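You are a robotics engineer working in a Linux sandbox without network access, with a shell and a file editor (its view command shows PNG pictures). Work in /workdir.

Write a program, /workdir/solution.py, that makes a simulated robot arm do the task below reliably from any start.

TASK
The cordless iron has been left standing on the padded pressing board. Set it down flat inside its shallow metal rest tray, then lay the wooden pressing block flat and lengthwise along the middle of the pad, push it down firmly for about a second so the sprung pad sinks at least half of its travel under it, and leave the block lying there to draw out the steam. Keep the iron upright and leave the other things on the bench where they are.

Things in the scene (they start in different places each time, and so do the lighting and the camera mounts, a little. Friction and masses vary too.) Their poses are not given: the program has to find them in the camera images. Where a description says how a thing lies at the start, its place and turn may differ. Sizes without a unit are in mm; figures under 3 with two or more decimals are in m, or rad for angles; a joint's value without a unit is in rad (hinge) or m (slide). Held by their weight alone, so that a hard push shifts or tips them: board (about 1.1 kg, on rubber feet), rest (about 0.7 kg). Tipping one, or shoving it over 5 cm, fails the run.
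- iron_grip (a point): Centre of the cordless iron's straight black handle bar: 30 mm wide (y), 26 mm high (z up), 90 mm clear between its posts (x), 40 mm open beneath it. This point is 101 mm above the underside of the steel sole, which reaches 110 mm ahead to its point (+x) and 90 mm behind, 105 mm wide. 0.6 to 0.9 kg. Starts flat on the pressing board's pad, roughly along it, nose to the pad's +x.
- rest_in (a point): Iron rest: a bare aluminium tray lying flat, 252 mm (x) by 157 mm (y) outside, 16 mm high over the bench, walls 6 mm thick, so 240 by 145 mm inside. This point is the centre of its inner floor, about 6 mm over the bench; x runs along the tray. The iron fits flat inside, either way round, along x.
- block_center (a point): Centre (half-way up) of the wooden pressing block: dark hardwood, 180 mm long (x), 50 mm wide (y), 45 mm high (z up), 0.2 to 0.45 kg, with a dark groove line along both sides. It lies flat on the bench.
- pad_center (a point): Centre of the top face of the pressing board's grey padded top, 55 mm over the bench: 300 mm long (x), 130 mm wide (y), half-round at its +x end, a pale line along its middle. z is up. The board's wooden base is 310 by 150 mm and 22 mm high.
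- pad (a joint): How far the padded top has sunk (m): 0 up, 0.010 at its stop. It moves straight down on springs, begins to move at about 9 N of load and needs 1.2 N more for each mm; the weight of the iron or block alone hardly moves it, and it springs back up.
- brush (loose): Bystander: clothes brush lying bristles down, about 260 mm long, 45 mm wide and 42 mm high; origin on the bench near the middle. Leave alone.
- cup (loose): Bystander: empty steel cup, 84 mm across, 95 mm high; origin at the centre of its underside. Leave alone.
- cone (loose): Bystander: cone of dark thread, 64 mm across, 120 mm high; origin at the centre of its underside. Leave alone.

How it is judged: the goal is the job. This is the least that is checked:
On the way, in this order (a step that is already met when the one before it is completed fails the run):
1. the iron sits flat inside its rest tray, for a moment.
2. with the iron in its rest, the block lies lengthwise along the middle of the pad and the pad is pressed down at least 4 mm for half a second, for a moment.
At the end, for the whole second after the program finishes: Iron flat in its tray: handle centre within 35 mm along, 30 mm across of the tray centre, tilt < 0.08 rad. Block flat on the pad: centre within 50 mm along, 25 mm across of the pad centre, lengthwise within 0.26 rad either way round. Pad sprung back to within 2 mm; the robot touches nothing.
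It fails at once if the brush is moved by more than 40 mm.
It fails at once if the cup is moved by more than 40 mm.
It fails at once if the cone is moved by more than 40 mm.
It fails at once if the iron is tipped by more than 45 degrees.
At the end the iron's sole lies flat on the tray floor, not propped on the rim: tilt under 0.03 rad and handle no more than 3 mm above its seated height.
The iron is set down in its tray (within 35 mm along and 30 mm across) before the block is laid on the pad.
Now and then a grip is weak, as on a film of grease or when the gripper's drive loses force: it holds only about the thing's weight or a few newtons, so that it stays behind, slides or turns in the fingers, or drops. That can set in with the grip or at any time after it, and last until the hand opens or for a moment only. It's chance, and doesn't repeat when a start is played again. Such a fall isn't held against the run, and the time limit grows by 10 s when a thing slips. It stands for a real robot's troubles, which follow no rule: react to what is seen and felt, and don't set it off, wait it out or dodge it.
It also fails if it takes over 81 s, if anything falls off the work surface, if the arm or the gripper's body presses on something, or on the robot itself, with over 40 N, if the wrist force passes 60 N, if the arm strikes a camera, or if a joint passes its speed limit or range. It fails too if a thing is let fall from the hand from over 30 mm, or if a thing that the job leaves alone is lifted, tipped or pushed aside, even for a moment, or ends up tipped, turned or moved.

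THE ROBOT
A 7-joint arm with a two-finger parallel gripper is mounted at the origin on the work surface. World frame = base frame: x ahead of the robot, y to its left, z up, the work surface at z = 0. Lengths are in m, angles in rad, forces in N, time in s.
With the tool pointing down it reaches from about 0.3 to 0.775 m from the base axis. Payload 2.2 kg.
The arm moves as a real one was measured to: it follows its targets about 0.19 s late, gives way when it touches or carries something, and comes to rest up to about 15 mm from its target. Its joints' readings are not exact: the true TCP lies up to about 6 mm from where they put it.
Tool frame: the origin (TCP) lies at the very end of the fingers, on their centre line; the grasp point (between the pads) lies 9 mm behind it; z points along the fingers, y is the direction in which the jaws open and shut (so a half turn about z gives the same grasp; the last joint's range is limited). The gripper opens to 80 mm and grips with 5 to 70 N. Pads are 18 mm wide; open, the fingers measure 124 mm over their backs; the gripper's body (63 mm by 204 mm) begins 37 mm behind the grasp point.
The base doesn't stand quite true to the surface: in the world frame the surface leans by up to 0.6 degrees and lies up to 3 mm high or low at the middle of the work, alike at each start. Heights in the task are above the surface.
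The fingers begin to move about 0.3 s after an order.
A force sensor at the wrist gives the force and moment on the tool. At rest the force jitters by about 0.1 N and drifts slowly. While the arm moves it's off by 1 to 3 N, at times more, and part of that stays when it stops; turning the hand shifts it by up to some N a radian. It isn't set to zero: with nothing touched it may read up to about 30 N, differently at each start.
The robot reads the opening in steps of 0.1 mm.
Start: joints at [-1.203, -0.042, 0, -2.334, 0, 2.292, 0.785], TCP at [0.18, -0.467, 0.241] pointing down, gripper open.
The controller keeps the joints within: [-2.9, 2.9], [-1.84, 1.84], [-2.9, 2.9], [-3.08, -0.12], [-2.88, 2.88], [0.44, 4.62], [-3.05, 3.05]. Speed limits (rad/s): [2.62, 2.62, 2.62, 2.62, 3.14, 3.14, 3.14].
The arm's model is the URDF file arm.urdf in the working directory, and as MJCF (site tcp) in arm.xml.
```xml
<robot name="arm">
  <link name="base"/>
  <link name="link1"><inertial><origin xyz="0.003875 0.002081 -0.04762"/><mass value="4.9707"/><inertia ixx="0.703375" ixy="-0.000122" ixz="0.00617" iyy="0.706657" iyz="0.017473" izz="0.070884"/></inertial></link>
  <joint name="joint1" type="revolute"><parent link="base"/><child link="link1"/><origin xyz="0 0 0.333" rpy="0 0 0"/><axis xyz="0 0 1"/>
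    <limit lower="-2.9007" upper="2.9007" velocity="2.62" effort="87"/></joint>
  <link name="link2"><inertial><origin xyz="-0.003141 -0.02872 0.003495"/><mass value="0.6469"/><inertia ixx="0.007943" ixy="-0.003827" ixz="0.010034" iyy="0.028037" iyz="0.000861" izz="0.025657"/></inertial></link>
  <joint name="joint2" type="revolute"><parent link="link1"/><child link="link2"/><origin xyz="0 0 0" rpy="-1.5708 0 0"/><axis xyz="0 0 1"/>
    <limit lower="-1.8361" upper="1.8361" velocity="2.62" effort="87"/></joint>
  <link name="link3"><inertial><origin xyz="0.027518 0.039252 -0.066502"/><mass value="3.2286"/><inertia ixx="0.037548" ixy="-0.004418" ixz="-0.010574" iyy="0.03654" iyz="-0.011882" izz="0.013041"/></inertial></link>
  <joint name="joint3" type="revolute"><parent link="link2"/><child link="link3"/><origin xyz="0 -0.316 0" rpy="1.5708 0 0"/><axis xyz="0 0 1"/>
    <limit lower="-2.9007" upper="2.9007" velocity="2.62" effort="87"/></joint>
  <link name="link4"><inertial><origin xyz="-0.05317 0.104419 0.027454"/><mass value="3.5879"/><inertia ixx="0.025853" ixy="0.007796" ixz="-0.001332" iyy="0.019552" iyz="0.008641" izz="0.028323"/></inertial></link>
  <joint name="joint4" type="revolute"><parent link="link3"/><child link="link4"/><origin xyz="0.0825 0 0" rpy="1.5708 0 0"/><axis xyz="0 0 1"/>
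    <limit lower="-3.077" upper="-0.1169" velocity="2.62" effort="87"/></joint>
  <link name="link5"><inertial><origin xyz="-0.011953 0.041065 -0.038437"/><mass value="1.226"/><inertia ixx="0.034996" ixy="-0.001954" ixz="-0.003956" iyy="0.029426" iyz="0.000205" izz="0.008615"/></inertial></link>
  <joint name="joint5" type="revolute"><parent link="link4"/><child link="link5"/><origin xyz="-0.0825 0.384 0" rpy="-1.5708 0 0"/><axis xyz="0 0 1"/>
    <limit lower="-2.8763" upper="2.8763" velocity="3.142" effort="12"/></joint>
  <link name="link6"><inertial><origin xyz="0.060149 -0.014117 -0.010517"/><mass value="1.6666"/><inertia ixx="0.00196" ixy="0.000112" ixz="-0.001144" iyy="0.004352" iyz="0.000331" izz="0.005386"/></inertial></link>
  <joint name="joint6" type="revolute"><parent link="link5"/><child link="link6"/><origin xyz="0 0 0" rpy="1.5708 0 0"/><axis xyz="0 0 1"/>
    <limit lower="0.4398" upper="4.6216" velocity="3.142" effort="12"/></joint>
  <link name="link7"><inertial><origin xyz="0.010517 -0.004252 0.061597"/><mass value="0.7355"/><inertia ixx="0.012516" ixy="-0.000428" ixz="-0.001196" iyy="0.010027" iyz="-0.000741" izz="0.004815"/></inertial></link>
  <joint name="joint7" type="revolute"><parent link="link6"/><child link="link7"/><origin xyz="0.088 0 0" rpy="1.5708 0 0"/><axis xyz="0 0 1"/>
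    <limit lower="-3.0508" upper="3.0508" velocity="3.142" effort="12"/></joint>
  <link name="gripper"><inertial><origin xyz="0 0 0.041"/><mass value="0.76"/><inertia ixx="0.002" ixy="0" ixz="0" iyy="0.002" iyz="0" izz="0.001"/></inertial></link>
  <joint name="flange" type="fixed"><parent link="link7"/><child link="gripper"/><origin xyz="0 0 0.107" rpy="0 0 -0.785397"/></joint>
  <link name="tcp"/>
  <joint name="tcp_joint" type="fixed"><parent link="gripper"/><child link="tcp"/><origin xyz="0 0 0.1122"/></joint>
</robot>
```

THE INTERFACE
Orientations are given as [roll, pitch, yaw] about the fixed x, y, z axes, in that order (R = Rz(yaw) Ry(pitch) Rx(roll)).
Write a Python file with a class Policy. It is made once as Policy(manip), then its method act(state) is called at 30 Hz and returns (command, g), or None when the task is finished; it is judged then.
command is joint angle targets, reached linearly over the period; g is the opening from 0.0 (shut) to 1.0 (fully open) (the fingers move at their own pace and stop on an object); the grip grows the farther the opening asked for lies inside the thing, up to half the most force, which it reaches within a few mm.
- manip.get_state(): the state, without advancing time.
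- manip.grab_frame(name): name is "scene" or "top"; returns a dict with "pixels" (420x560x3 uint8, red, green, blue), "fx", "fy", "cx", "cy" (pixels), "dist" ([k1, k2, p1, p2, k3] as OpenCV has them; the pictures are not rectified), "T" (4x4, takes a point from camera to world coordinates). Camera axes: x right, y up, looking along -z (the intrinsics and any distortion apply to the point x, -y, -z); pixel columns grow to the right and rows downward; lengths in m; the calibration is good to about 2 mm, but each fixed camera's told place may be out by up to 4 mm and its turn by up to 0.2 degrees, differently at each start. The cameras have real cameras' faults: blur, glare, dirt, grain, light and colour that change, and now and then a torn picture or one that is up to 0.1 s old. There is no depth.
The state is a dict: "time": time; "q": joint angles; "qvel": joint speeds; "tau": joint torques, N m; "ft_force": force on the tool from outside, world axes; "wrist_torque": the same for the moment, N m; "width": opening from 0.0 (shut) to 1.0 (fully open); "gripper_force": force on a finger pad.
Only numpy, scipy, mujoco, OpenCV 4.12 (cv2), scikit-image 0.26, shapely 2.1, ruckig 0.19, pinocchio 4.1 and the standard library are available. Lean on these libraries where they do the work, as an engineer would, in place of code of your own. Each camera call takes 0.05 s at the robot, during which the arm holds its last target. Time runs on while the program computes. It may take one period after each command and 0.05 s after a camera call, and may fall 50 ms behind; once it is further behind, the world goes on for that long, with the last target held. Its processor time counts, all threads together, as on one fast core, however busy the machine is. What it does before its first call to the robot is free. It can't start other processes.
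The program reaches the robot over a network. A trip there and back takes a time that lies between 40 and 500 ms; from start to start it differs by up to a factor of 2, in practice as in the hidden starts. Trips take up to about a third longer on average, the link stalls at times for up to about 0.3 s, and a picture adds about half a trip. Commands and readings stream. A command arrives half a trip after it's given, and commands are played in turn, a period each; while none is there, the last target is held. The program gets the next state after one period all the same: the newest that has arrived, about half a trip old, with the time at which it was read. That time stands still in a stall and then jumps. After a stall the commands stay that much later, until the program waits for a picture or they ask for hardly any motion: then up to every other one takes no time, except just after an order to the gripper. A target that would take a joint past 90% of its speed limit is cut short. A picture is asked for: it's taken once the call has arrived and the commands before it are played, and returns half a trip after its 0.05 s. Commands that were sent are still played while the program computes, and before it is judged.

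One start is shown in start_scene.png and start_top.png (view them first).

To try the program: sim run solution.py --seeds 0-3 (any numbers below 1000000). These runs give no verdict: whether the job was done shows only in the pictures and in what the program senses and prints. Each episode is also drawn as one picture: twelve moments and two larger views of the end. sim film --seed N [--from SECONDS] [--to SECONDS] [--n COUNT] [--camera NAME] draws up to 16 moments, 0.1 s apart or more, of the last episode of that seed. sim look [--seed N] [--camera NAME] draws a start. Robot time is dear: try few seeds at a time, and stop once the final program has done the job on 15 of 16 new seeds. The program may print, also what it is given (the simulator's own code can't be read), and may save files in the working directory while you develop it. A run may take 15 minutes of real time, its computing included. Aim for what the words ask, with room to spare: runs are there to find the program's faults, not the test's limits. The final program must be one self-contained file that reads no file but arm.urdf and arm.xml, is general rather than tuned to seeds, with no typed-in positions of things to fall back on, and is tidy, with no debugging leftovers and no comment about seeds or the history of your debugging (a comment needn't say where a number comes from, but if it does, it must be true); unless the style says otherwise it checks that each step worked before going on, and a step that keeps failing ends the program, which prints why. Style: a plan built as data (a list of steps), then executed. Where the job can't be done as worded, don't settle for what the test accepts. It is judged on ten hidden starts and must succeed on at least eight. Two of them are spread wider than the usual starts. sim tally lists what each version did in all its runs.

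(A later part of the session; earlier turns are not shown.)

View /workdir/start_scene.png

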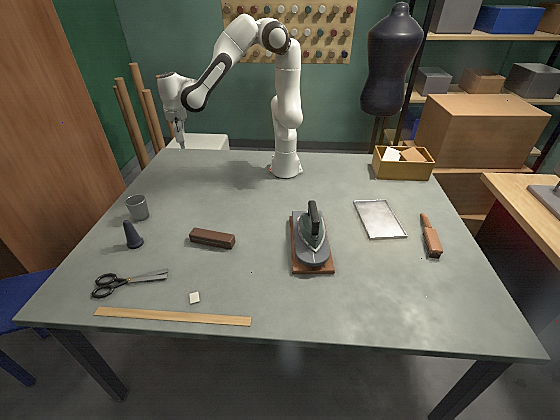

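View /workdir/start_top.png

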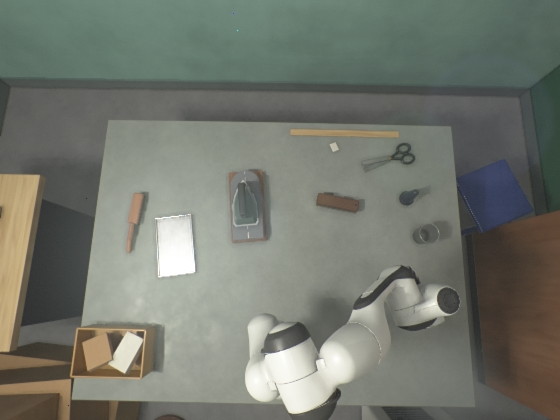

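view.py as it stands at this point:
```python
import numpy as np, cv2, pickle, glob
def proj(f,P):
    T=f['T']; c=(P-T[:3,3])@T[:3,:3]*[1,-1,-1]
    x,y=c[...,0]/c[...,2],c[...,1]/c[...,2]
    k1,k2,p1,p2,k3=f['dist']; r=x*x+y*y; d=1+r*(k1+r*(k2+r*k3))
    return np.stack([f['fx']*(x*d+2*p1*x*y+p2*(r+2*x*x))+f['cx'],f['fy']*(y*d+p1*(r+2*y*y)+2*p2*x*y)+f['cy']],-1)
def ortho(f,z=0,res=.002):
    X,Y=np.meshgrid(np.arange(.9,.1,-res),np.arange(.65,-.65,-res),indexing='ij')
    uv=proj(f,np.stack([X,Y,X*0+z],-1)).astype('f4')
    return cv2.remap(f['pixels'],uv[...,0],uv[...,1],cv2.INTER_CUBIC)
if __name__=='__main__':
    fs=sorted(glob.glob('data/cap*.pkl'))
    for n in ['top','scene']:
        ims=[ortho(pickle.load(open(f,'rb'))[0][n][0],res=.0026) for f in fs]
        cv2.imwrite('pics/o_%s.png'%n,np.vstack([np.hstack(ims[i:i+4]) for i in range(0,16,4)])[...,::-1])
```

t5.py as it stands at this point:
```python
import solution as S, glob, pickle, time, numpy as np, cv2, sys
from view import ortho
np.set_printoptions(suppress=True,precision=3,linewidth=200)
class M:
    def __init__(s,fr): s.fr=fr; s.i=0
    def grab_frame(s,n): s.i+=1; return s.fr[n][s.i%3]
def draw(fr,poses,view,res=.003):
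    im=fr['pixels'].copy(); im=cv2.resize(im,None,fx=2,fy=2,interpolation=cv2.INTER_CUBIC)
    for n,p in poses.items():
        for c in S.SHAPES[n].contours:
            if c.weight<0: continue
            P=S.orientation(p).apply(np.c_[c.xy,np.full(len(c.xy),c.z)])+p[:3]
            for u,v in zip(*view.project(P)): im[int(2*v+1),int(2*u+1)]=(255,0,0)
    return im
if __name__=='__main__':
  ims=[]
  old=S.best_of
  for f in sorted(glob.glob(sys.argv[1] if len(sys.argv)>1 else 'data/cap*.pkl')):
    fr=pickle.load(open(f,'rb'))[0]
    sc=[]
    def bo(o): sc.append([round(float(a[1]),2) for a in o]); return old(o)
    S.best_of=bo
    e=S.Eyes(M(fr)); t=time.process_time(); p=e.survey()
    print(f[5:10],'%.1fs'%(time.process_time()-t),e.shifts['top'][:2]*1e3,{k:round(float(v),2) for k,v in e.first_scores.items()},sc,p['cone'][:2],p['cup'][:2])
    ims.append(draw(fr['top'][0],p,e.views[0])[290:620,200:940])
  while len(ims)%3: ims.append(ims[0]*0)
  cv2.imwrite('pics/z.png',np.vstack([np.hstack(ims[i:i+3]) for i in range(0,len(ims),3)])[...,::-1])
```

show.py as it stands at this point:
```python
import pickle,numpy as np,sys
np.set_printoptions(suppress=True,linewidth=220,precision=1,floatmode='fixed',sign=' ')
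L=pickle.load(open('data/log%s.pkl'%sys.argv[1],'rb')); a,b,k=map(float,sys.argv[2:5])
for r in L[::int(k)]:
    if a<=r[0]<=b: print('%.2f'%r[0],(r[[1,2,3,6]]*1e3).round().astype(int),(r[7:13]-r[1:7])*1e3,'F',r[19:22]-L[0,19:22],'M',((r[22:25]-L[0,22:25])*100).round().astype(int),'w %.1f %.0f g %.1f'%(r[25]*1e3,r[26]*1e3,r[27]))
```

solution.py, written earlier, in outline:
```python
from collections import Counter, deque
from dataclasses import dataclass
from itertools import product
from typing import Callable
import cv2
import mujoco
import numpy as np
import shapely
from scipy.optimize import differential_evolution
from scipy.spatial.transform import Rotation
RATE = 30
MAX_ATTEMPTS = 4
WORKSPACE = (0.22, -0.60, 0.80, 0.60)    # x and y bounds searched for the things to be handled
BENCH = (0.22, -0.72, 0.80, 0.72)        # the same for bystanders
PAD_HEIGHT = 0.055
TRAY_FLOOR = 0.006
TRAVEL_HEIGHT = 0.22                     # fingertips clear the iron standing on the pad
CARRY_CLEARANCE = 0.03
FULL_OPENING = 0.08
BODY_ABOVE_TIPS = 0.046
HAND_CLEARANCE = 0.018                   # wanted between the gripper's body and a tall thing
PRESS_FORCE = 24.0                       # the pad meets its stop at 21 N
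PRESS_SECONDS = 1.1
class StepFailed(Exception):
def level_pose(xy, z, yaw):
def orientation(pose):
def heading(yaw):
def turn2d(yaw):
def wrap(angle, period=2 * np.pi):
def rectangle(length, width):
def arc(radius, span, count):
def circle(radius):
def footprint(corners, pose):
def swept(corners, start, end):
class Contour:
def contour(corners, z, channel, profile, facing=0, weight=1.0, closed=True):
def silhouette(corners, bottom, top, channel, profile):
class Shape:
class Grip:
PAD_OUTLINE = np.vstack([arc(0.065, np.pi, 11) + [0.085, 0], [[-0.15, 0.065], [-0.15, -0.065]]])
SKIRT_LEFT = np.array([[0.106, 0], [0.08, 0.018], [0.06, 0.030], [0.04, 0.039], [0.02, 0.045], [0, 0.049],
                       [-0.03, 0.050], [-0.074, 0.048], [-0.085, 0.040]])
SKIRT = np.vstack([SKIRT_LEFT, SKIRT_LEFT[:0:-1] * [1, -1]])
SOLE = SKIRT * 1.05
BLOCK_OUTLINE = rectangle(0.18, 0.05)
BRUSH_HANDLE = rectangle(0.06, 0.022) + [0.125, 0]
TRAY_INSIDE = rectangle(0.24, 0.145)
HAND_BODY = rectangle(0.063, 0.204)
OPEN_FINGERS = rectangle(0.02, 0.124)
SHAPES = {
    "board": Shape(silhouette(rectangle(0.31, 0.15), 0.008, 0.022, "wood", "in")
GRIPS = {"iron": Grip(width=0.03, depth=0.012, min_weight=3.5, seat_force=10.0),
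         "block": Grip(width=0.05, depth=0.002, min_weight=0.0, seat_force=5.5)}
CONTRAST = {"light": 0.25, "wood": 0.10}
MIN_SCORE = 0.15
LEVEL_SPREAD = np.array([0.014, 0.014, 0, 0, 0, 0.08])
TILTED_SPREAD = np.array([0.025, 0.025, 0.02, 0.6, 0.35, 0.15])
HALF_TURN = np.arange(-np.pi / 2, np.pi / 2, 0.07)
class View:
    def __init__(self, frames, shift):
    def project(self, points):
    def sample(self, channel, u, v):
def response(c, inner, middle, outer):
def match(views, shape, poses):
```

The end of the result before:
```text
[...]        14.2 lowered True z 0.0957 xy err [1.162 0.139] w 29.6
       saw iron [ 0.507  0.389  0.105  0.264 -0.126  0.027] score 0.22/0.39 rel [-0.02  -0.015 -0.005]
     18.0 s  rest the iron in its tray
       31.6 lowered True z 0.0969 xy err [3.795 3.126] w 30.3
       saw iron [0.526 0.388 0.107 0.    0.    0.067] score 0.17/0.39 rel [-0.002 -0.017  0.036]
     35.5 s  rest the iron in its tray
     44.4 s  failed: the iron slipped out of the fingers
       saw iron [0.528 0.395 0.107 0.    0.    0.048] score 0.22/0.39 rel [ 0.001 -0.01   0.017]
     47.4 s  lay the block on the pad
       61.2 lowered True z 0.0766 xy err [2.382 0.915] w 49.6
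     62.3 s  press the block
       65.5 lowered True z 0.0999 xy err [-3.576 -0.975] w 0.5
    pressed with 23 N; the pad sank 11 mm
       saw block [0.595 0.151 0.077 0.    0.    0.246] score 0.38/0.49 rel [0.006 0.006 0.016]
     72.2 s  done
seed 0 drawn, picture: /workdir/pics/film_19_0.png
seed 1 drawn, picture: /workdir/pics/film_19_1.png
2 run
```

```bash
cd /workdir; cat > fv.py <<'E'
import pickle,sys,numpy as np,cv2
from view import proj
rows=[]
for a in sys.argv[1:]:
    tag,k,x,y=a.split(','); fr=pickle.load(open('data/fr%s.pkl'%tag,'rb'))[6*int(k):6*int(k)+6]
    r=[]
    for n,f in fr:
        u,v=proj(f,np.array([float(x),float(y),.04])).astype(int)
        r.append(cv2.resize(f['pixels'][v-42:v+42,u-42:u+42],None,fx=4,fy=4,interpolation=cv2.INTER_CUBIC))
    rows.append(np.hstack(r))
cv2.imwrite('pics/z.png',np.vstack(rows)[...,::-1])
E
python3 fv.py 217599399_6817,1,.54,-.41 217599465_6816,0,.53,.39 217599465_6816,1,.53,.39 217599465_6816,3,.53,.39
```

View /workdir/pics/z.png

View /workdir/pics/film_19_1.png

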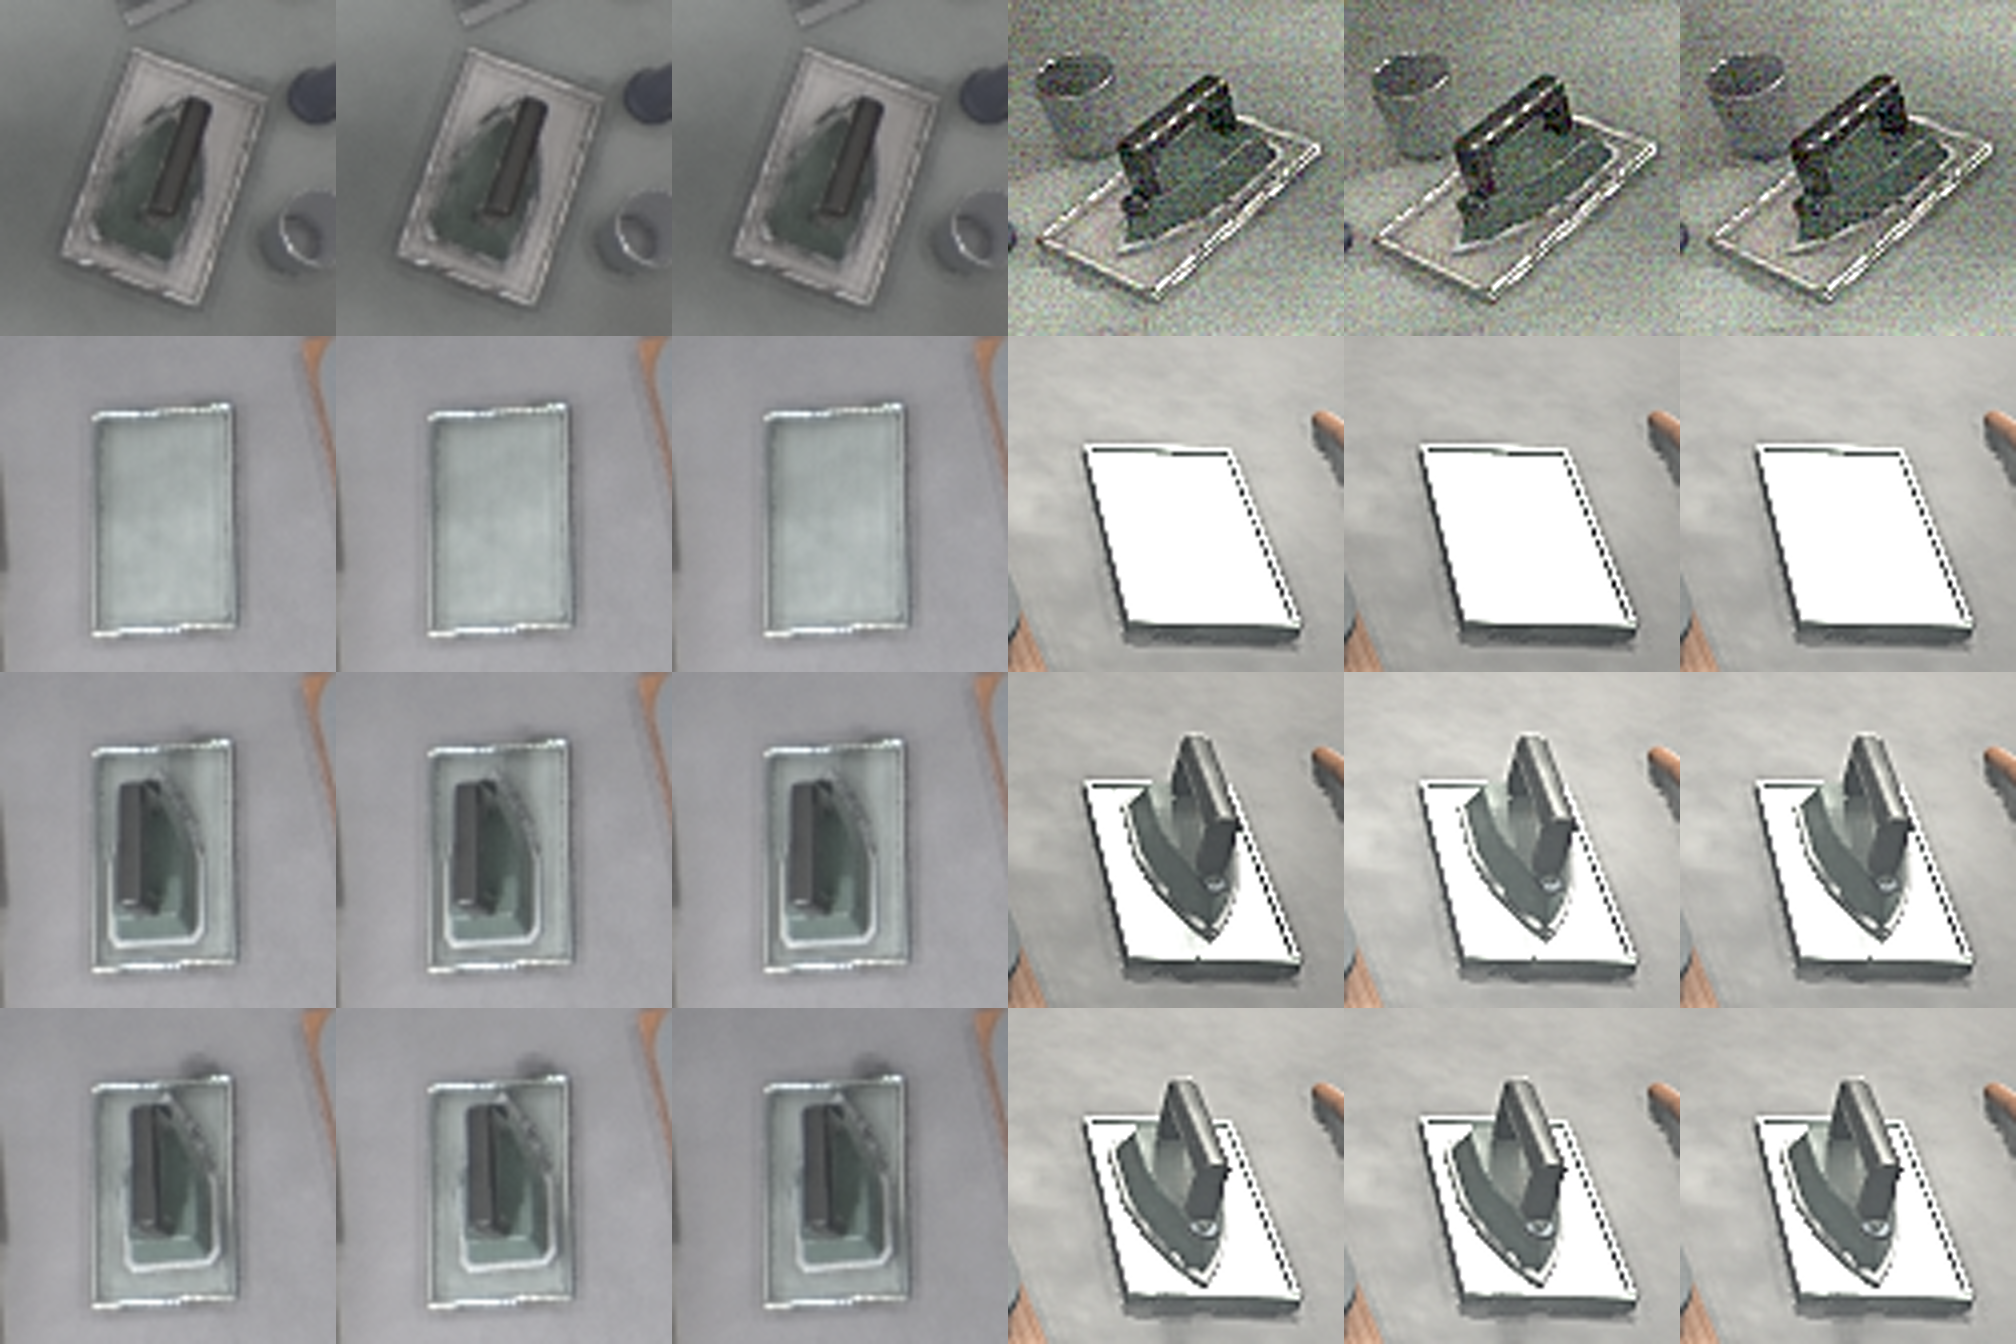

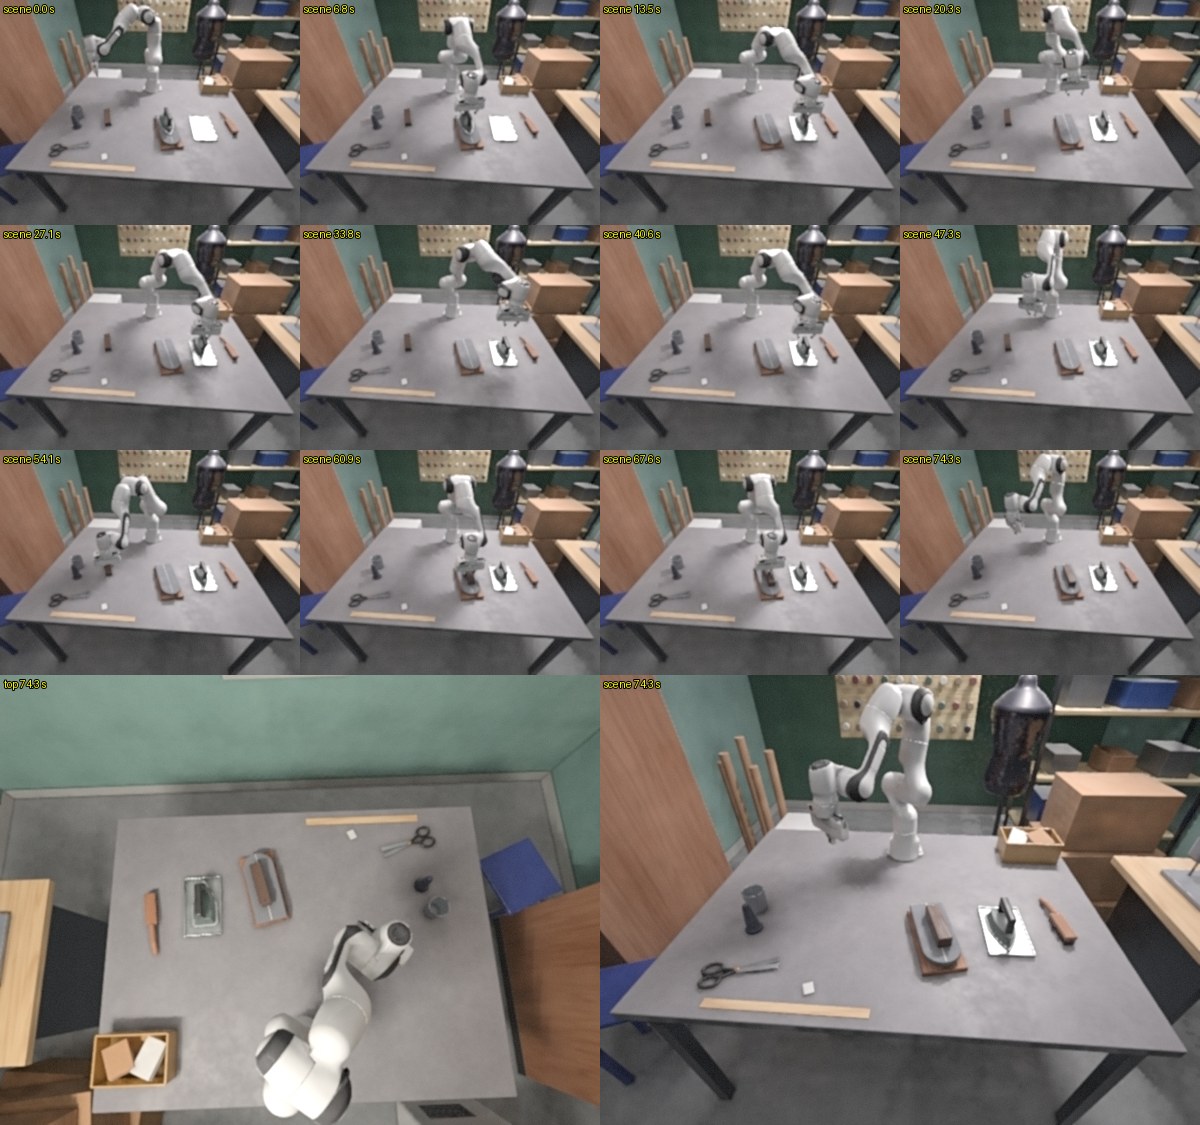

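```bash
cd /workdir; cat > t6.py <<'E'
import solution as S, glob, pickle, numpy as np
from t5 import M
np.set_printoptions(suppress=True,precision=3,linewidth=200)
def frames(tag,k):
    fr=pickle.load(open('data/fr%s.pkl'%tag,'rb'))[6*k:6*k+6]
    return {'top':[f for n,f in fr[:3]],'scene':[f for n,f in fr[3:]]}
if __name__=='__main__':
  for fr in (frames('217599465_6816',0),pickle.load(open('data/cap0_1070.pkl','rb'))[0]):
    e=S.Eyes(M(fr)); p=e.survey(); print(p['tray'],e.first_scores,e.shifts)
    for v in e.views:
        ys=np.arange(.375,.425,.002); P=np.tile(p['tray'],(len(ys),1)); P[:,1]=ys
        print((S.match([v],S.SHAPES['tray'],P)*100).round())
  D=[]
  for f in sorted(glob.glob('data/cap*.pkl')):
    e=S.Eyes(M(pickle.load(open(f,'rb'))[0])); p=e.survey(); D.append((e.views,p))
  pickle.dump(D,open('D.pkl','wb'))
E
OMP_NUM_THREADS=1 python3 t6.py
cat > t7.py <<'E'
import solution as S, pickle, numpy as np, itertools
D=pickle.load(open('D.pkl','rb'))
def sc(c,k): return np.mean([S.match([V[k]],S.Shape([c],None,0),p['iron'][None])[0] for V,p in D])
for ch,facing,zs in [('light',1,[.012,.018]),('wood',1,[.012,.018]),('light',-1,[.015,.03,.04,.05]),('wood',-1,[.015,.03,.04,.05])]:
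    R=[]
    for z,sx,sy,dx in itertools.product(zs,[.7,.8,.86,.92],[.65,.75,.82,.9],[-.008,-.004,0]):
        c=S.contour(S.SKIRT*[sx,sy]+[dx,0],z-.101,ch,'out',facing); a,b=sc(c,0),sc(c,1); R.append((round(a+b,2),round(a,2),round(b,2),z,sx,sy,dx))
    print(ch,facing,np.array(sorted(R)[::-1][:4]))
for facing,zs in [(1,[-.013,-.006,0,.006,.011]),(-1,[0,.006,.01,.013])]:
    R=[]
    for z,l,w in itertools.product(zs,[.124,.132,.14],[.026,.03,.034]):
        c=S.contour(S.rectangle(l,w),z,'light','out',facing); a,b=sc(c,0),sc(c,1); R.append((round(a+b,2),round(a,2),round(b,2),z,l,w))
    print('handle',facing,np.array(sorted(R)[::-1][:4]))
for facing in (1,-1):
    c=S.contour(S.SKIRT,-.09,'light','line',facing); print(facing,sc(c,0),sc(c,1))
E
python3 t7.py; python3 show.py 217599465_6816 0 17 5
```

```text
[0.527 0.405 0.    0.    0.    0.031] {'board': np.float64(0.3515846838394619), 'iron': np.float64(0.3926812027181898), 'tray': np.float64(0.3470056148861775), 'block': np.float64(0.4904973905752687)} {'top': array([ 0.005, -0.004,  0.   ]), 'scene': array([-0.005,  0.004,  0.   ])}
[12. 13. 14. 15. 14. 13. 13. 13. 14. 13.  9.  5.  4.  6. 16. 25. 26. 23. 21. 21. 20. 18. 16. 15. 17.]
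[16. 16. 16. 15. 16. 18. 24. 31. 36. 26.  9. -1. -3.  5. 35. 45. 34. 20. 14. 13. 15. 15. 15. 14. 13.]
[0.528 0.405 0.    0.    0.    0.028] {'board': np.float64(0.35164688217285295), 'iron': np.float64(0.39298867327826364), 'tray': np.float64(0.34216110894936336), 'block': np.float64(0.48537466280600605)} {'top': array([ 0.005, -0.004,  0.   ]), 'scene': array([-0.005,  0.004,  0.   ])}
[14. 15. 16. 17. 16. 15. 15. 15. 16. 15. 10.  6.  5.  8. 18. 26. 27. 24. 22. 22. 21. 19. 17. 16. 17.]
[15. 15. 14. 13. 14. 15. 21. 28. 33. 25.  8. -3. -4.  2. 29. 42. 34. 19. 12. 11. 13. 13. 13. 12. 11.]
light 1 [[ 0.99   0.31   0.67   0.012  0.92   0.9    0.   ]
 [ 0.96   0.33   0.63   0.012  0.92   0.9   -0.004]
 [ 0.83   0.29   0.53   0.018  0.92   0.9    0.   ]
 [ 0.79   0.3    0.49   0.012  0.92   0.82   0.   ]]
wood 1 [[ 0.66   0.23   0.43   0.012  0.92   0.9    0.   ]
 [ 0.64   0.25   0.39   0.012  0.92   0.82   0.   ]
 [ 0.64   0.22   0.43   0.012  0.92   0.9   -0.004]
 [ 0.63   0.22   0.41   0.018  0.92   0.9    0.   ]]
light -1 [[0.77 0.45 0.32 0.04 0.86 0.82 0.  ]
 [0.76 0.49 0.27 0.05 0.86 0.75 0.  ]
 [0.76 0.46 0.3  0.05 0.8  0.75 0.  ]
 [0.74 0.48 0.26 0.04 0.86 0.75 0.  ]]
wood -1 [[ 0.43   0.25   0.18   0.03   0.86   0.9   -0.008]
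 [ 0.41   0.25   0.17   0.03   0.8    0.9   -0.008]
 [ 0.41   0.23   0.18   0.03   0.86   0.9   -0.004]
 [ 0.41   0.21   0.19   0.04   0.8    0.82  -0.004]]
handle 1 [[0.66  0.35  0.3   0.    0.132 0.03 ]
 [0.66  0.34  0.32  0.006 0.14  0.03 ]
 [0.66  0.34  0.32  0.    0.14  0.03 ]
 [0.62  0.34  0.28  0.    0.132 0.034]]
handle -1 [[1.08  0.45  0.63  0.006 0.132 0.03 ]
 [1.07  0.44  0.63  0.01  0.124 0.03 ]
 [1.06  0.45  0.61  0.01  0.132 0.03 ]
 [1.05  0.43  0.62  0.006 0.124 0.03 ]]
1 0.3151058975388022 0.6944642996086794
-1 0.38621830677284913 0.1364268763538669
0.00 [  179  -466   239 -1203] [ 0.0  0.0  0.0  0.0  0.0  0.0] F [ 0.0  0.0  0.0] M [ 0  0  0] w 80.0 80 g 0.0
1.77 [  181  -464   239 -1199] [-1.4 -1.2 -1.4 -0.0  3.1 -4.3] F [ 0.1  0.2  0.0] M [ 0  2 -1] w 80.0 80 g 0.0
1.93 [  188  -453   239 -1173] [ -8.6 -12.3  -1.1   0.0   3.3 -30.4] F [-0.1 -0.0  0.2] M [-3  1 -2] w 80.0 80 g 0.0
2.10 [  205  -427   238 -1112] [-22.0 -35.0  -2.0  -0.0   7.6 -82.8] F [-0.4 -0.2  0.1] M [-5  6 -1] w 80.0 80 g 0.0
2.26 [  232  -384   237 -1012] [ -38.3  -65.4   -4.3    0.0   18.0 -152.5] F [ 0.2 -0.3 -0.2] M [-12   7  -1] w 80.0 80 g 0.0
2.42 [ 269 -327  235 -876] [ -52.8  -94.0   -4.3    0.0   27.3 -218.9] F [-0.6 -1.4 -0.0] M [-15   7  -2] w 80.0 80 g 0.0
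2.59 [ 314 -257  233 -712] [ -63.4 -116.5   -2.3   -0.2   25.6 -266.5] F [ 0.1  0.3  0.0] M [-13   6  -6] w 80.0 80 g 0.0
2.76 [ 363 -180  230 -532] [ -70.6 -129.2   -0.4   -1.3   17.1 -287.9] F [-0.3 -0.4  1.7] M [-9  6 -5] w 80.0 80 g 0.0
2.92 [ 413 -102  228 -349] [ -74.5 -130.6    1.5   -2.5    3.6 -298.0] F [ 0.2  0.6  0.5] M [-4  6 -9] w 80.0 80 g 0.0
3.09 [ 461  -29  225 -177] [ -76.6 -122.1    3.9   -1.4  -13.2 -288.6] F [ 1.1  1.6 -1.5] M [ 2  5 -9] w 80.0 80 g 0.0
3.26 [501  34 223 -29] [ -78.5 -105.9    7.2    1.0  -27.7 -257.6] F [ 1.3  3.1 -0.6] M [  6  14 -11] w 80.0 80 g 0.0
3.42 [ 533   83  222   86] [ -70.2  -86.2   10.1    2.9  -35.1 -213.8] F [ 2.1  3.2  0.6] M [  2  15 -11] w 80.0 80 g 0.0
3.59 [ 554  116  221  163] [ -52.2  -61.1    8.2    4.4  -40.9 -168.0] F [ 1.1  3.3 -1.0] M [  5   9 -13] w 80.0 80 g 0.0
3.76 [ 564  132  220  202] [ -33.6  -34.6    3.0    3.3  -28.0 -108.4] F [ 1.8  4.0 -0.6] M [  4   9 -12] w 80.0 80 g 0.0
3.92 [ 567  137  220  212] [-16.9 -12.5  -1.0   2.2 -11.4 -55.5] F [ 0.6  3.8 -0.8] M [  3   5 -13] w 80.0 80 g 0.0
4.09 [ 567  137  216  213] [ -6.4  -0.8   0.7   1.9   0.0 -25.5] F [ 1.2  3.8 -0.4] M [ -1   6 -14] w 80.0 80 g 0.0
4.26 [ 567  137  193  213] [ -2.6   1.1  23.0   1.8   5.1 -17.2] F [ 1.0  2.8  0.3] M [ -6   6 -14] w 80.0 80 g 0.0
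4.42 [ 567  137  189  213] [ -3.7   0.9  20.0   1.4  16.7 -13.8] F [ 0.5  2.5  1.1] M [ -7  12 -14] w 80.0 80 g 0.0
4.59 [ 567  137  189  213] [-3.8  0.7  4.2  1.3 29.1 -9.1] F [ 0.8  2.9 -0.3] M [ -5   6 -13] w 80.0 80 g 0.0
4.76 [ 567  137  189  213] [-2.5  0.5 -2.9  1.3 28.8 -4.8] F [ 0.9  3.1 -0.5] M [ -4   7 -13] w 80.0 80 g 0.0
4.93 [ 567  137  189  213] [-0.2  0.7 -2.3  1.5 18.7 -1.7] F [ 0.6  3.1 -0.0] M [ -6   6 -13] w 80.0 80 g 0.0
5.09 [ 567  137  189  213] [ 1.6  0.9 -1.6  1.7 10.5 -0.1] F [ 0.6  3.2  0.1] M [ -4   7 -13] w 80.0 80 g 0.0
5.26 [ 567  137  188  213] [ 2.9  1.1 -0.0  1.8  4.6  0.5] F [ 0.7  3.5  0.0] M [ -5   9 -13] w 80.0 80 g 0.0
5.42 [ 567  137  180  213] [ 3.6  1.2  7.9  1.8  1.4  0.5] F [ 0.7  3.2  0.1] M [ -7  10 -14] w 80.0 80 g 0.0
5.59 [ 567  137  166  213] [ 3.2  1.0 20.3  1.8 -1.8  0.4] F [ 0.9  3.4  0.3] M [ -5   8 -15] w 80.0 80 g 0.0
5.76 [ 567  137  153  213] [ 0.7  0.3 27.2  1.9 -4.6  0.3] F [ 0.5  3.3  0.5] M [ -6  11 -15] w 80.0 80 g 0.0
5.92 [ 567  137  145  213] [-1.6 -0.3 21.2  1.3 -4.3  0.9] F [ 0.2  3.5 -0.3] M [ -6  12 -13] w 80.0 80 g 0.0
6.09 [ 567  137  144  213] [-2.5 -0.6  8.5  0.7 -0.9  1.6] F [ 0.8  3.4 -0.2] M [ -6  11 -14] w 80.0 80 g 0.0
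6.26 [ 567  137  144  213] [-2.6 -0.8  1.5  0.3  1.8  1.9] F [ 0.6  3.4 -0.2] M [ -5   9 -14] w 80.0 80 g 0.0
6.42 [ 567  137  144  213] [-2.5 -0.7  0.9  0.2  1.6  2.0] F [ 0.6  3.4  0.1] M [ -4  10 -14] w 80.0 80 g 0.0
6.59 [ 567  137  144  213] [-2.3 -0.7  1.0  0.2  0.6  2.0] F [ 0.6  3.3 -0.0] M [ -6  12 -13] w 80.0 80 g 0.0
6.76 [ 567  137  144  213] [-2.1 -0.7  1.0  0.3 -0.1  2.0] F [ 0.6  3.3  0.1] M [ -5  10 -15] w 80.0 80 g 0.0
6.92 [ 567  137  144  213] [-2.0 -0.6  1.1  0.3 -0.5  2.0] F [ 0.6  3.3  0.1] M [ -5  11 -13] w 80.0 80 g 0.0
7.09 [ 567  137  144  213] [-1.9 -0.6  1.2  0.3 -0.9  2.0] F [ 0.6  3.2  0.1] M [ -7  11 -14] w 80.0 0 g 0.0
7.27 [ 567  137  144  213] [-1.6 -0.5  1.3  0.3 -1.3  2.0] F [ 0.6  3.1  0.1] M [ -5  10 -14] w 80.0 0 g 0.0
7.42 [ 567  137  144  213] [-1.6 -0.5  1.2  0.3 -1.2  2.0] F [ 0.4  3.1  0.1] M [ -5  12 -13] w 73.1 0 g 0.0
7.59 [ 567  137  144  213] [-1.6 -0.5  1.2  0.3 -1.2  2.0] F [ 0.5  3.1  0.1] M [ -5  10 -12] w 56.9 0 g 0.0
7.76 [ 567  137  144  213] [-1.4 -1.1  1.2 -0.7 -1.3  2.1] F [ 0.9  2.3  0.5] M [-13   6 -13] w 40.5 0 g 0.2
7.93 [ 567  137  144  213] [-0.8 -3.6  1.1 -3.5 -1.2 -0.0] F [ 0.5  2.6  0.4] M [-25  11 -17] w 29.6 0 g 35.0
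8.09 [ 567  137  148  213] [-0.8 -3.6 -2.8 -3.5 -1.2 -0.0] F [ 0.5  2.4  0.3] M [-30  13 -18] w 29.6 0 g 35.0
8.26 [ 567  137  170  213] [ -0.7  -3.6 -25.0  -3.5  -1.3  -0.0] F [-0.1  2.3 -0.6] M [-33  23 -17] w 29.6 0 g 35.0
8.43 [ 567  137  174  213] [ -0.1  -3.2 -28.2  -3.5  -2.9   0.5] F [ 0.5  3.1 -8.7] M [ -7  12 -14] w 29.6 0 g 34.9
8.59 [ 567  137  174  213] [  2.6  -1.3 -24.6  -3.4  -5.4   2.6] F [ 0.8  3.4 -8.1] M [ -3   4 -14] w 29.6 0 g 34.9
8.76 [ 567  137  174  213] [  4.3   0.3 -22.2  -3.4  -6.9   4.5] F [ 1.0  3.3 -7.9] M [ -4   4 -14] w 29.6 0 g 34.9
8.93 [ 567  137  174  213] [  3.7   0.6 -21.5  -3.5  -3.4   5.2] F [ 0.4  3.2 -8.7] M [ -3   7 -13] w 29.6 0 g 34.9
9.09 [ 567  137  174  213] [  2.9   0.4 -16.5  -3.7   0.3   5.2] F [ 0.8  3.0 -8.8] M [ -5   5 -15] w 29.6 0 g 34.9
9.26 [ 567  137  174  213] [ 2.3  0.2 -8.3 -3.8  0.5  5.2] F [ 0.9  3.4 -8.1] M [ -4   6 -14] w 29.6 0 g 34.9
9.43 [ 567  137  174  213] [ 1.7  0.1 -1.3 -3.8 -0.4  5.1] F [ 0.6  3.3 -8.0] M [ -6   6 -13] w 29.6 0 g 34.9
9.59 [ 567  139  174  211] [ 2.0 -2.1  1.2 -3.9 -1.2  6.5] F [ 0.8  3.2 -7.8] M [ -5   4 -12] w 29.6 0 g 34.9
9.76 [ 564  157  174  199] [  5.2 -19.7   1.1  -3.9  -0.4  18.6] F [ 0.8  3.0 -7.9] M [ -8   7 -14] w 29.6 0 g 35.0
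9.93 [ 556  197  174  172] [ 11.7 -55.1   1.1  -3.9  -0.1  43.4] F [ 1.0  1.6 -8.3] M [-32  -2 -13] w 29.6 0 g 35.0
10.10 [ 545  253  174  135] [ 16.0 -87.5   1.1  -3.9  -0.4  62.6] F [ 2.4  1.0 -8.4] M [-39  -7 -15] w 29.6 0 g 35.0
10.25 [ 534  313  174   94] [  15.9 -106.6    2.7   -3.5   -2.7   77.7] F [ 1.4  1.6 -7.5] M [-28   3 -14] w 29.6 0 g 35.0
10.43 [ 524  364  174   59] [  9.5 -93.8   5.8  -2.0  -6.1  75.4] F [ 0.7  2.8 -7.5] M [ -4   7 -14] w 29.6 0 g 34.9
10.59 [ 518  395  174   38] [  1.3 -64.9   6.2  -0.5  -7.6  61.1] F [ 1.3  4.0 -8.1] M [ 18  11 -15] w 29.6 0 g 34.9
10.76 [ 516  405  174   32] [ -6.4 -29.4   3.3  -0.5  -6.5  39.7] F [-0.1  5.1 -8.6] M [ 29  15 -14] w 29.6 0 g 34.9
10.93 [ 516  405  171   31] [-9.3 -6.1  2.5 -1.7 -4.3 23.3] F [ 0.6  4.4 -8.3] M [ 25  13 -16] w 29.6 0 g 34.9
11.09 [ 516  405  143   31] [-7.0 -1.7 26.9 -3.5 -2.2 16.5] F [ 1.0  2.8 -7.8] M [  0   0 -13] w 29.6 0 g 34.9
11.26 [ 516  405  125   31] [ -6.7  -3.8  37.1 -10.3   6.1  11.2] F [ 1.3  3.0 -6.2] M [  2   0 -13] w 29.6 0 g 34.9
11.43 [ 516  405  125   31] [ -6.8  -5.9  14.3 -18.1  16.8   6.4] F [ 1.1  2.6 -9.2] M [  3  -4 -13] w 29.6 0 g 34.9
11.59 [ 516  405  125   31] [ -5.4  -5.7  -4.3 -20.6  20.3   3.1] F [ 0.4  2.7 -9.9] M [  1  -1 -13] w 29.6 0 g 34.9
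11.77 [ 516  405  125   31] [ -1.7  -2.9  -5.4 -15.5  13.3   1.3] F [ 1.1  2.8 -8.6] M [  2  -4 -13] w 29.6 0 g 34.9
11.93 [ 516  405  125   31] [ 1.6 -0.2 -1.5 -8.7  4.6  0.5] F [ 1.3  2.8 -7.8] M [  2  -2 -15] w 29.6 0 g 34.9
12.09 [ 516  405  121   31] [ 3.3  1.3  4.3 -3.6 -0.3 -0.6] F [ 1.3  2.6 -8.1] M [ -1  -1 -15] w 29.6 0 g 34.9
12.27 [ 516  405  117   31] [ 3.6  1.8  8.6 -1.0 -1.8 -1.8] F [ 1.0  2.7 -8.1] M [ -5   3 -13] w 29.6 0 g 34.9
12.43 [ 516  405  112   31] [ 3.9  2.1 11.1  0.7 -2.5 -2.7] F [ 0.9  2.6 -7.5] M [ -2   2 -14] w 29.6 0 g 34.9
12.59 [ 516  405  108   31] [ 3.4  1.8 11.0  1.2 -2.1 -3.3] F [ 1.2  3.2 -7.8] M [ -4   1 -12] w 29.6 0 g 34.9
12.76 [ 516  405  104   31] [ 2.4  1.0 10.2  0.6 -1.0 -3.6] F [ 0.6  2.8 -7.7] M [ -4   1 -14] w 29.6 0 g 34.9
12.93 [ 516  405  100   31] [ 1.3  0.2 10.1  0.2 -0.2 -3.7] F [ 1.3  2.7 -7.9] M [ -3   1 -13] w 29.6 0 g 34.9
13.09 [ 516  405   96   31] [ 0.5 -0.4 10.4  0.0 -0.0 -3.7] F [ 1.1  3.1 -8.1] M [ -5   2 -12] w 29.6 0 g 34.9
13.27 [ 516  405   92   31] [ 0.1 -0.7 10.4  0.0 -0.0 -3.7] F [ 1.2  3.1 -8.0] M [ -4   2 -13] w 29.6 0 g 34.9
13.43 [ 516  405   87   31] [-0.1 -0.9 10.7  0.0 -0.1 -3.7] F [ 1.1  2.6 -8.2] M [ -4   1 -14] w 29.6 0 g 34.9
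13.59 [ 516  405   83   31] [ 0.5 -0.4 12.7  2.4 -3.0 -3.8] F [ 0.8  2.6 -6.3] M [ -7  -3 -14] w 29.6 0 g 35.0
13.76 [ 516  405   79   31] [ 0.7 -0.2 16.7  3.3 -4.3 -3.8] F [ 0.2  2.3 -3.3] M [-25   9 -14] w 29.6 0 g 35.0
13.93 [ 516  405   75   31] [ 0.9 -0.1 20.8  3.8 -4.9 -3.8] F [-0.2  2.1 -1.2] M [-38  22 -15] w 29.6 0 g 35.0
14.09 [ 516  405   71   31] [ 1.0  0.0 24.9  4.3 -5.6 -3.8] F [-0.6  1.7  1.3] M [-51  34 -14] w 29.6 0 g 35.0
14.27 [ 516  405   96   31] [ 1.2  0.2 -0.0  4.9 -6.5 -3.8] F [-1.0  1.4  3.7] M [-68  46 -15] w 29.6 54 g 35.0
14.43 [ 516  405   96   31] [ 1.5  0.4  0.4  5.7 -7.5 -3.9] F [ 1.8  2.8 -6.5] M [-10  -9 -12] w 29.6 54 g 35.0
14.59 [ 516  405   96   31] [ 1.5  0.4  0.4  5.7 -7.5 -3.8] F [ 1.0  3.2 -6.6] M [  0   5 -13] w 29.7 54 g 11.2
14.76 [ 516  405   96   31] [  4.1   2.5   7.2  12.6 -16.8  -3.9] F [ 1.3  2.9  0.1] M [ -3  11 -14] w 42.8 54 g 0.0
14.93 [ 516  405   97   31] [  5.6   3.7  12.0  17.8 -23.8  -4.0] F [ 0.7  2.7  0.3] M [ -5  11 -14] w 53.4 54 g 0.0
15.09 [ 516  405  116   31] [  5.7   3.8  -7.2  18.1 -24.3  -4.0] F [ 0.7  2.7  0.2] M [ -6  14 -14] w 54.0 54 g 0.0
15.26 [ 516  405  140   31] [  5.8   3.8 -28.8  18.1 -24.3  -4.0] F [ 0.9  3.0 -1.4] M [ -4  11 -14] w 54.0 54 g 0.0
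15.43 [ 516  405  144   31] [  4.8   3.1 -14.7  12.8 -17.0  -3.8] F [ 1.1  2.2  0.3] M [ -5  11 -13] w 54.0 54 g 0.0
15.53 [ 516  405  169   31] [  4.1   2.5 -23.4  10.9 -14.3  -3.8] F [ 0.6  3.0  0.8] M [ -5  13 -13] w 54.0 54 g 0.0
15.76 [ 516  405  208   31] [  2.0   0.9 -46.8   6.5  -8.4  -3.7] F [ 0.9  3.2 -0.7] M [ -2   8 -12] w 54.0 54 g 0.0
15.93 [ 516  405  220   31] [  0.4  -0.3 -43.4  -0.7   1.4  -3.7] F [ 1.1  2.8 -1.6] M [ -3  11 -13] w 54.0 54 g 0.0
16.09 [ 515  401  220   29] [ 1.6  3.6 -6.9 -1.8  3.0 -1.5] F [ 0.5  2.2  0.4] M [ -2   6 -14] w 54.0 54 g 0.0
16.26 [ 511  380  220   17] [ 5.1 23.9 15.8  2.2 -2.4 11.3] F [ 0.8  2.9  1.3] M [ -4  13 -12] w 54.0 54 g 0.0
16.43 [501 334 220 -11] [13.6 68.2 15.4 -0.4  1.1 38.4] F [ 1.3  3.4  0.5] M [  4   6 -13] w 54.0 54 g 0.0
16.59 [486 265 220 -53] [ 23.8 120.3   7.3 -14.0  19.1  64.6] F [ 0.6  4.7 -0.1] M [ 13   7 -12] w 54.0 54 g 0.0
16.76 [ 467  180  220 -105] [ 38.5 161.5   0.3 -19.4  26.5  85.3] F [ 1.0  4.6  0.1] M [ 16   3 -12] w 54.0 54 g 0.0
16.93 [ 448   89  220 -159] [ 50.4 179.4  -2.9 -18.9  28.5  96.3] F [ 2.5  3.8  0.4] M [ 12   0 -13] w 54.0 54 g 0.0
```

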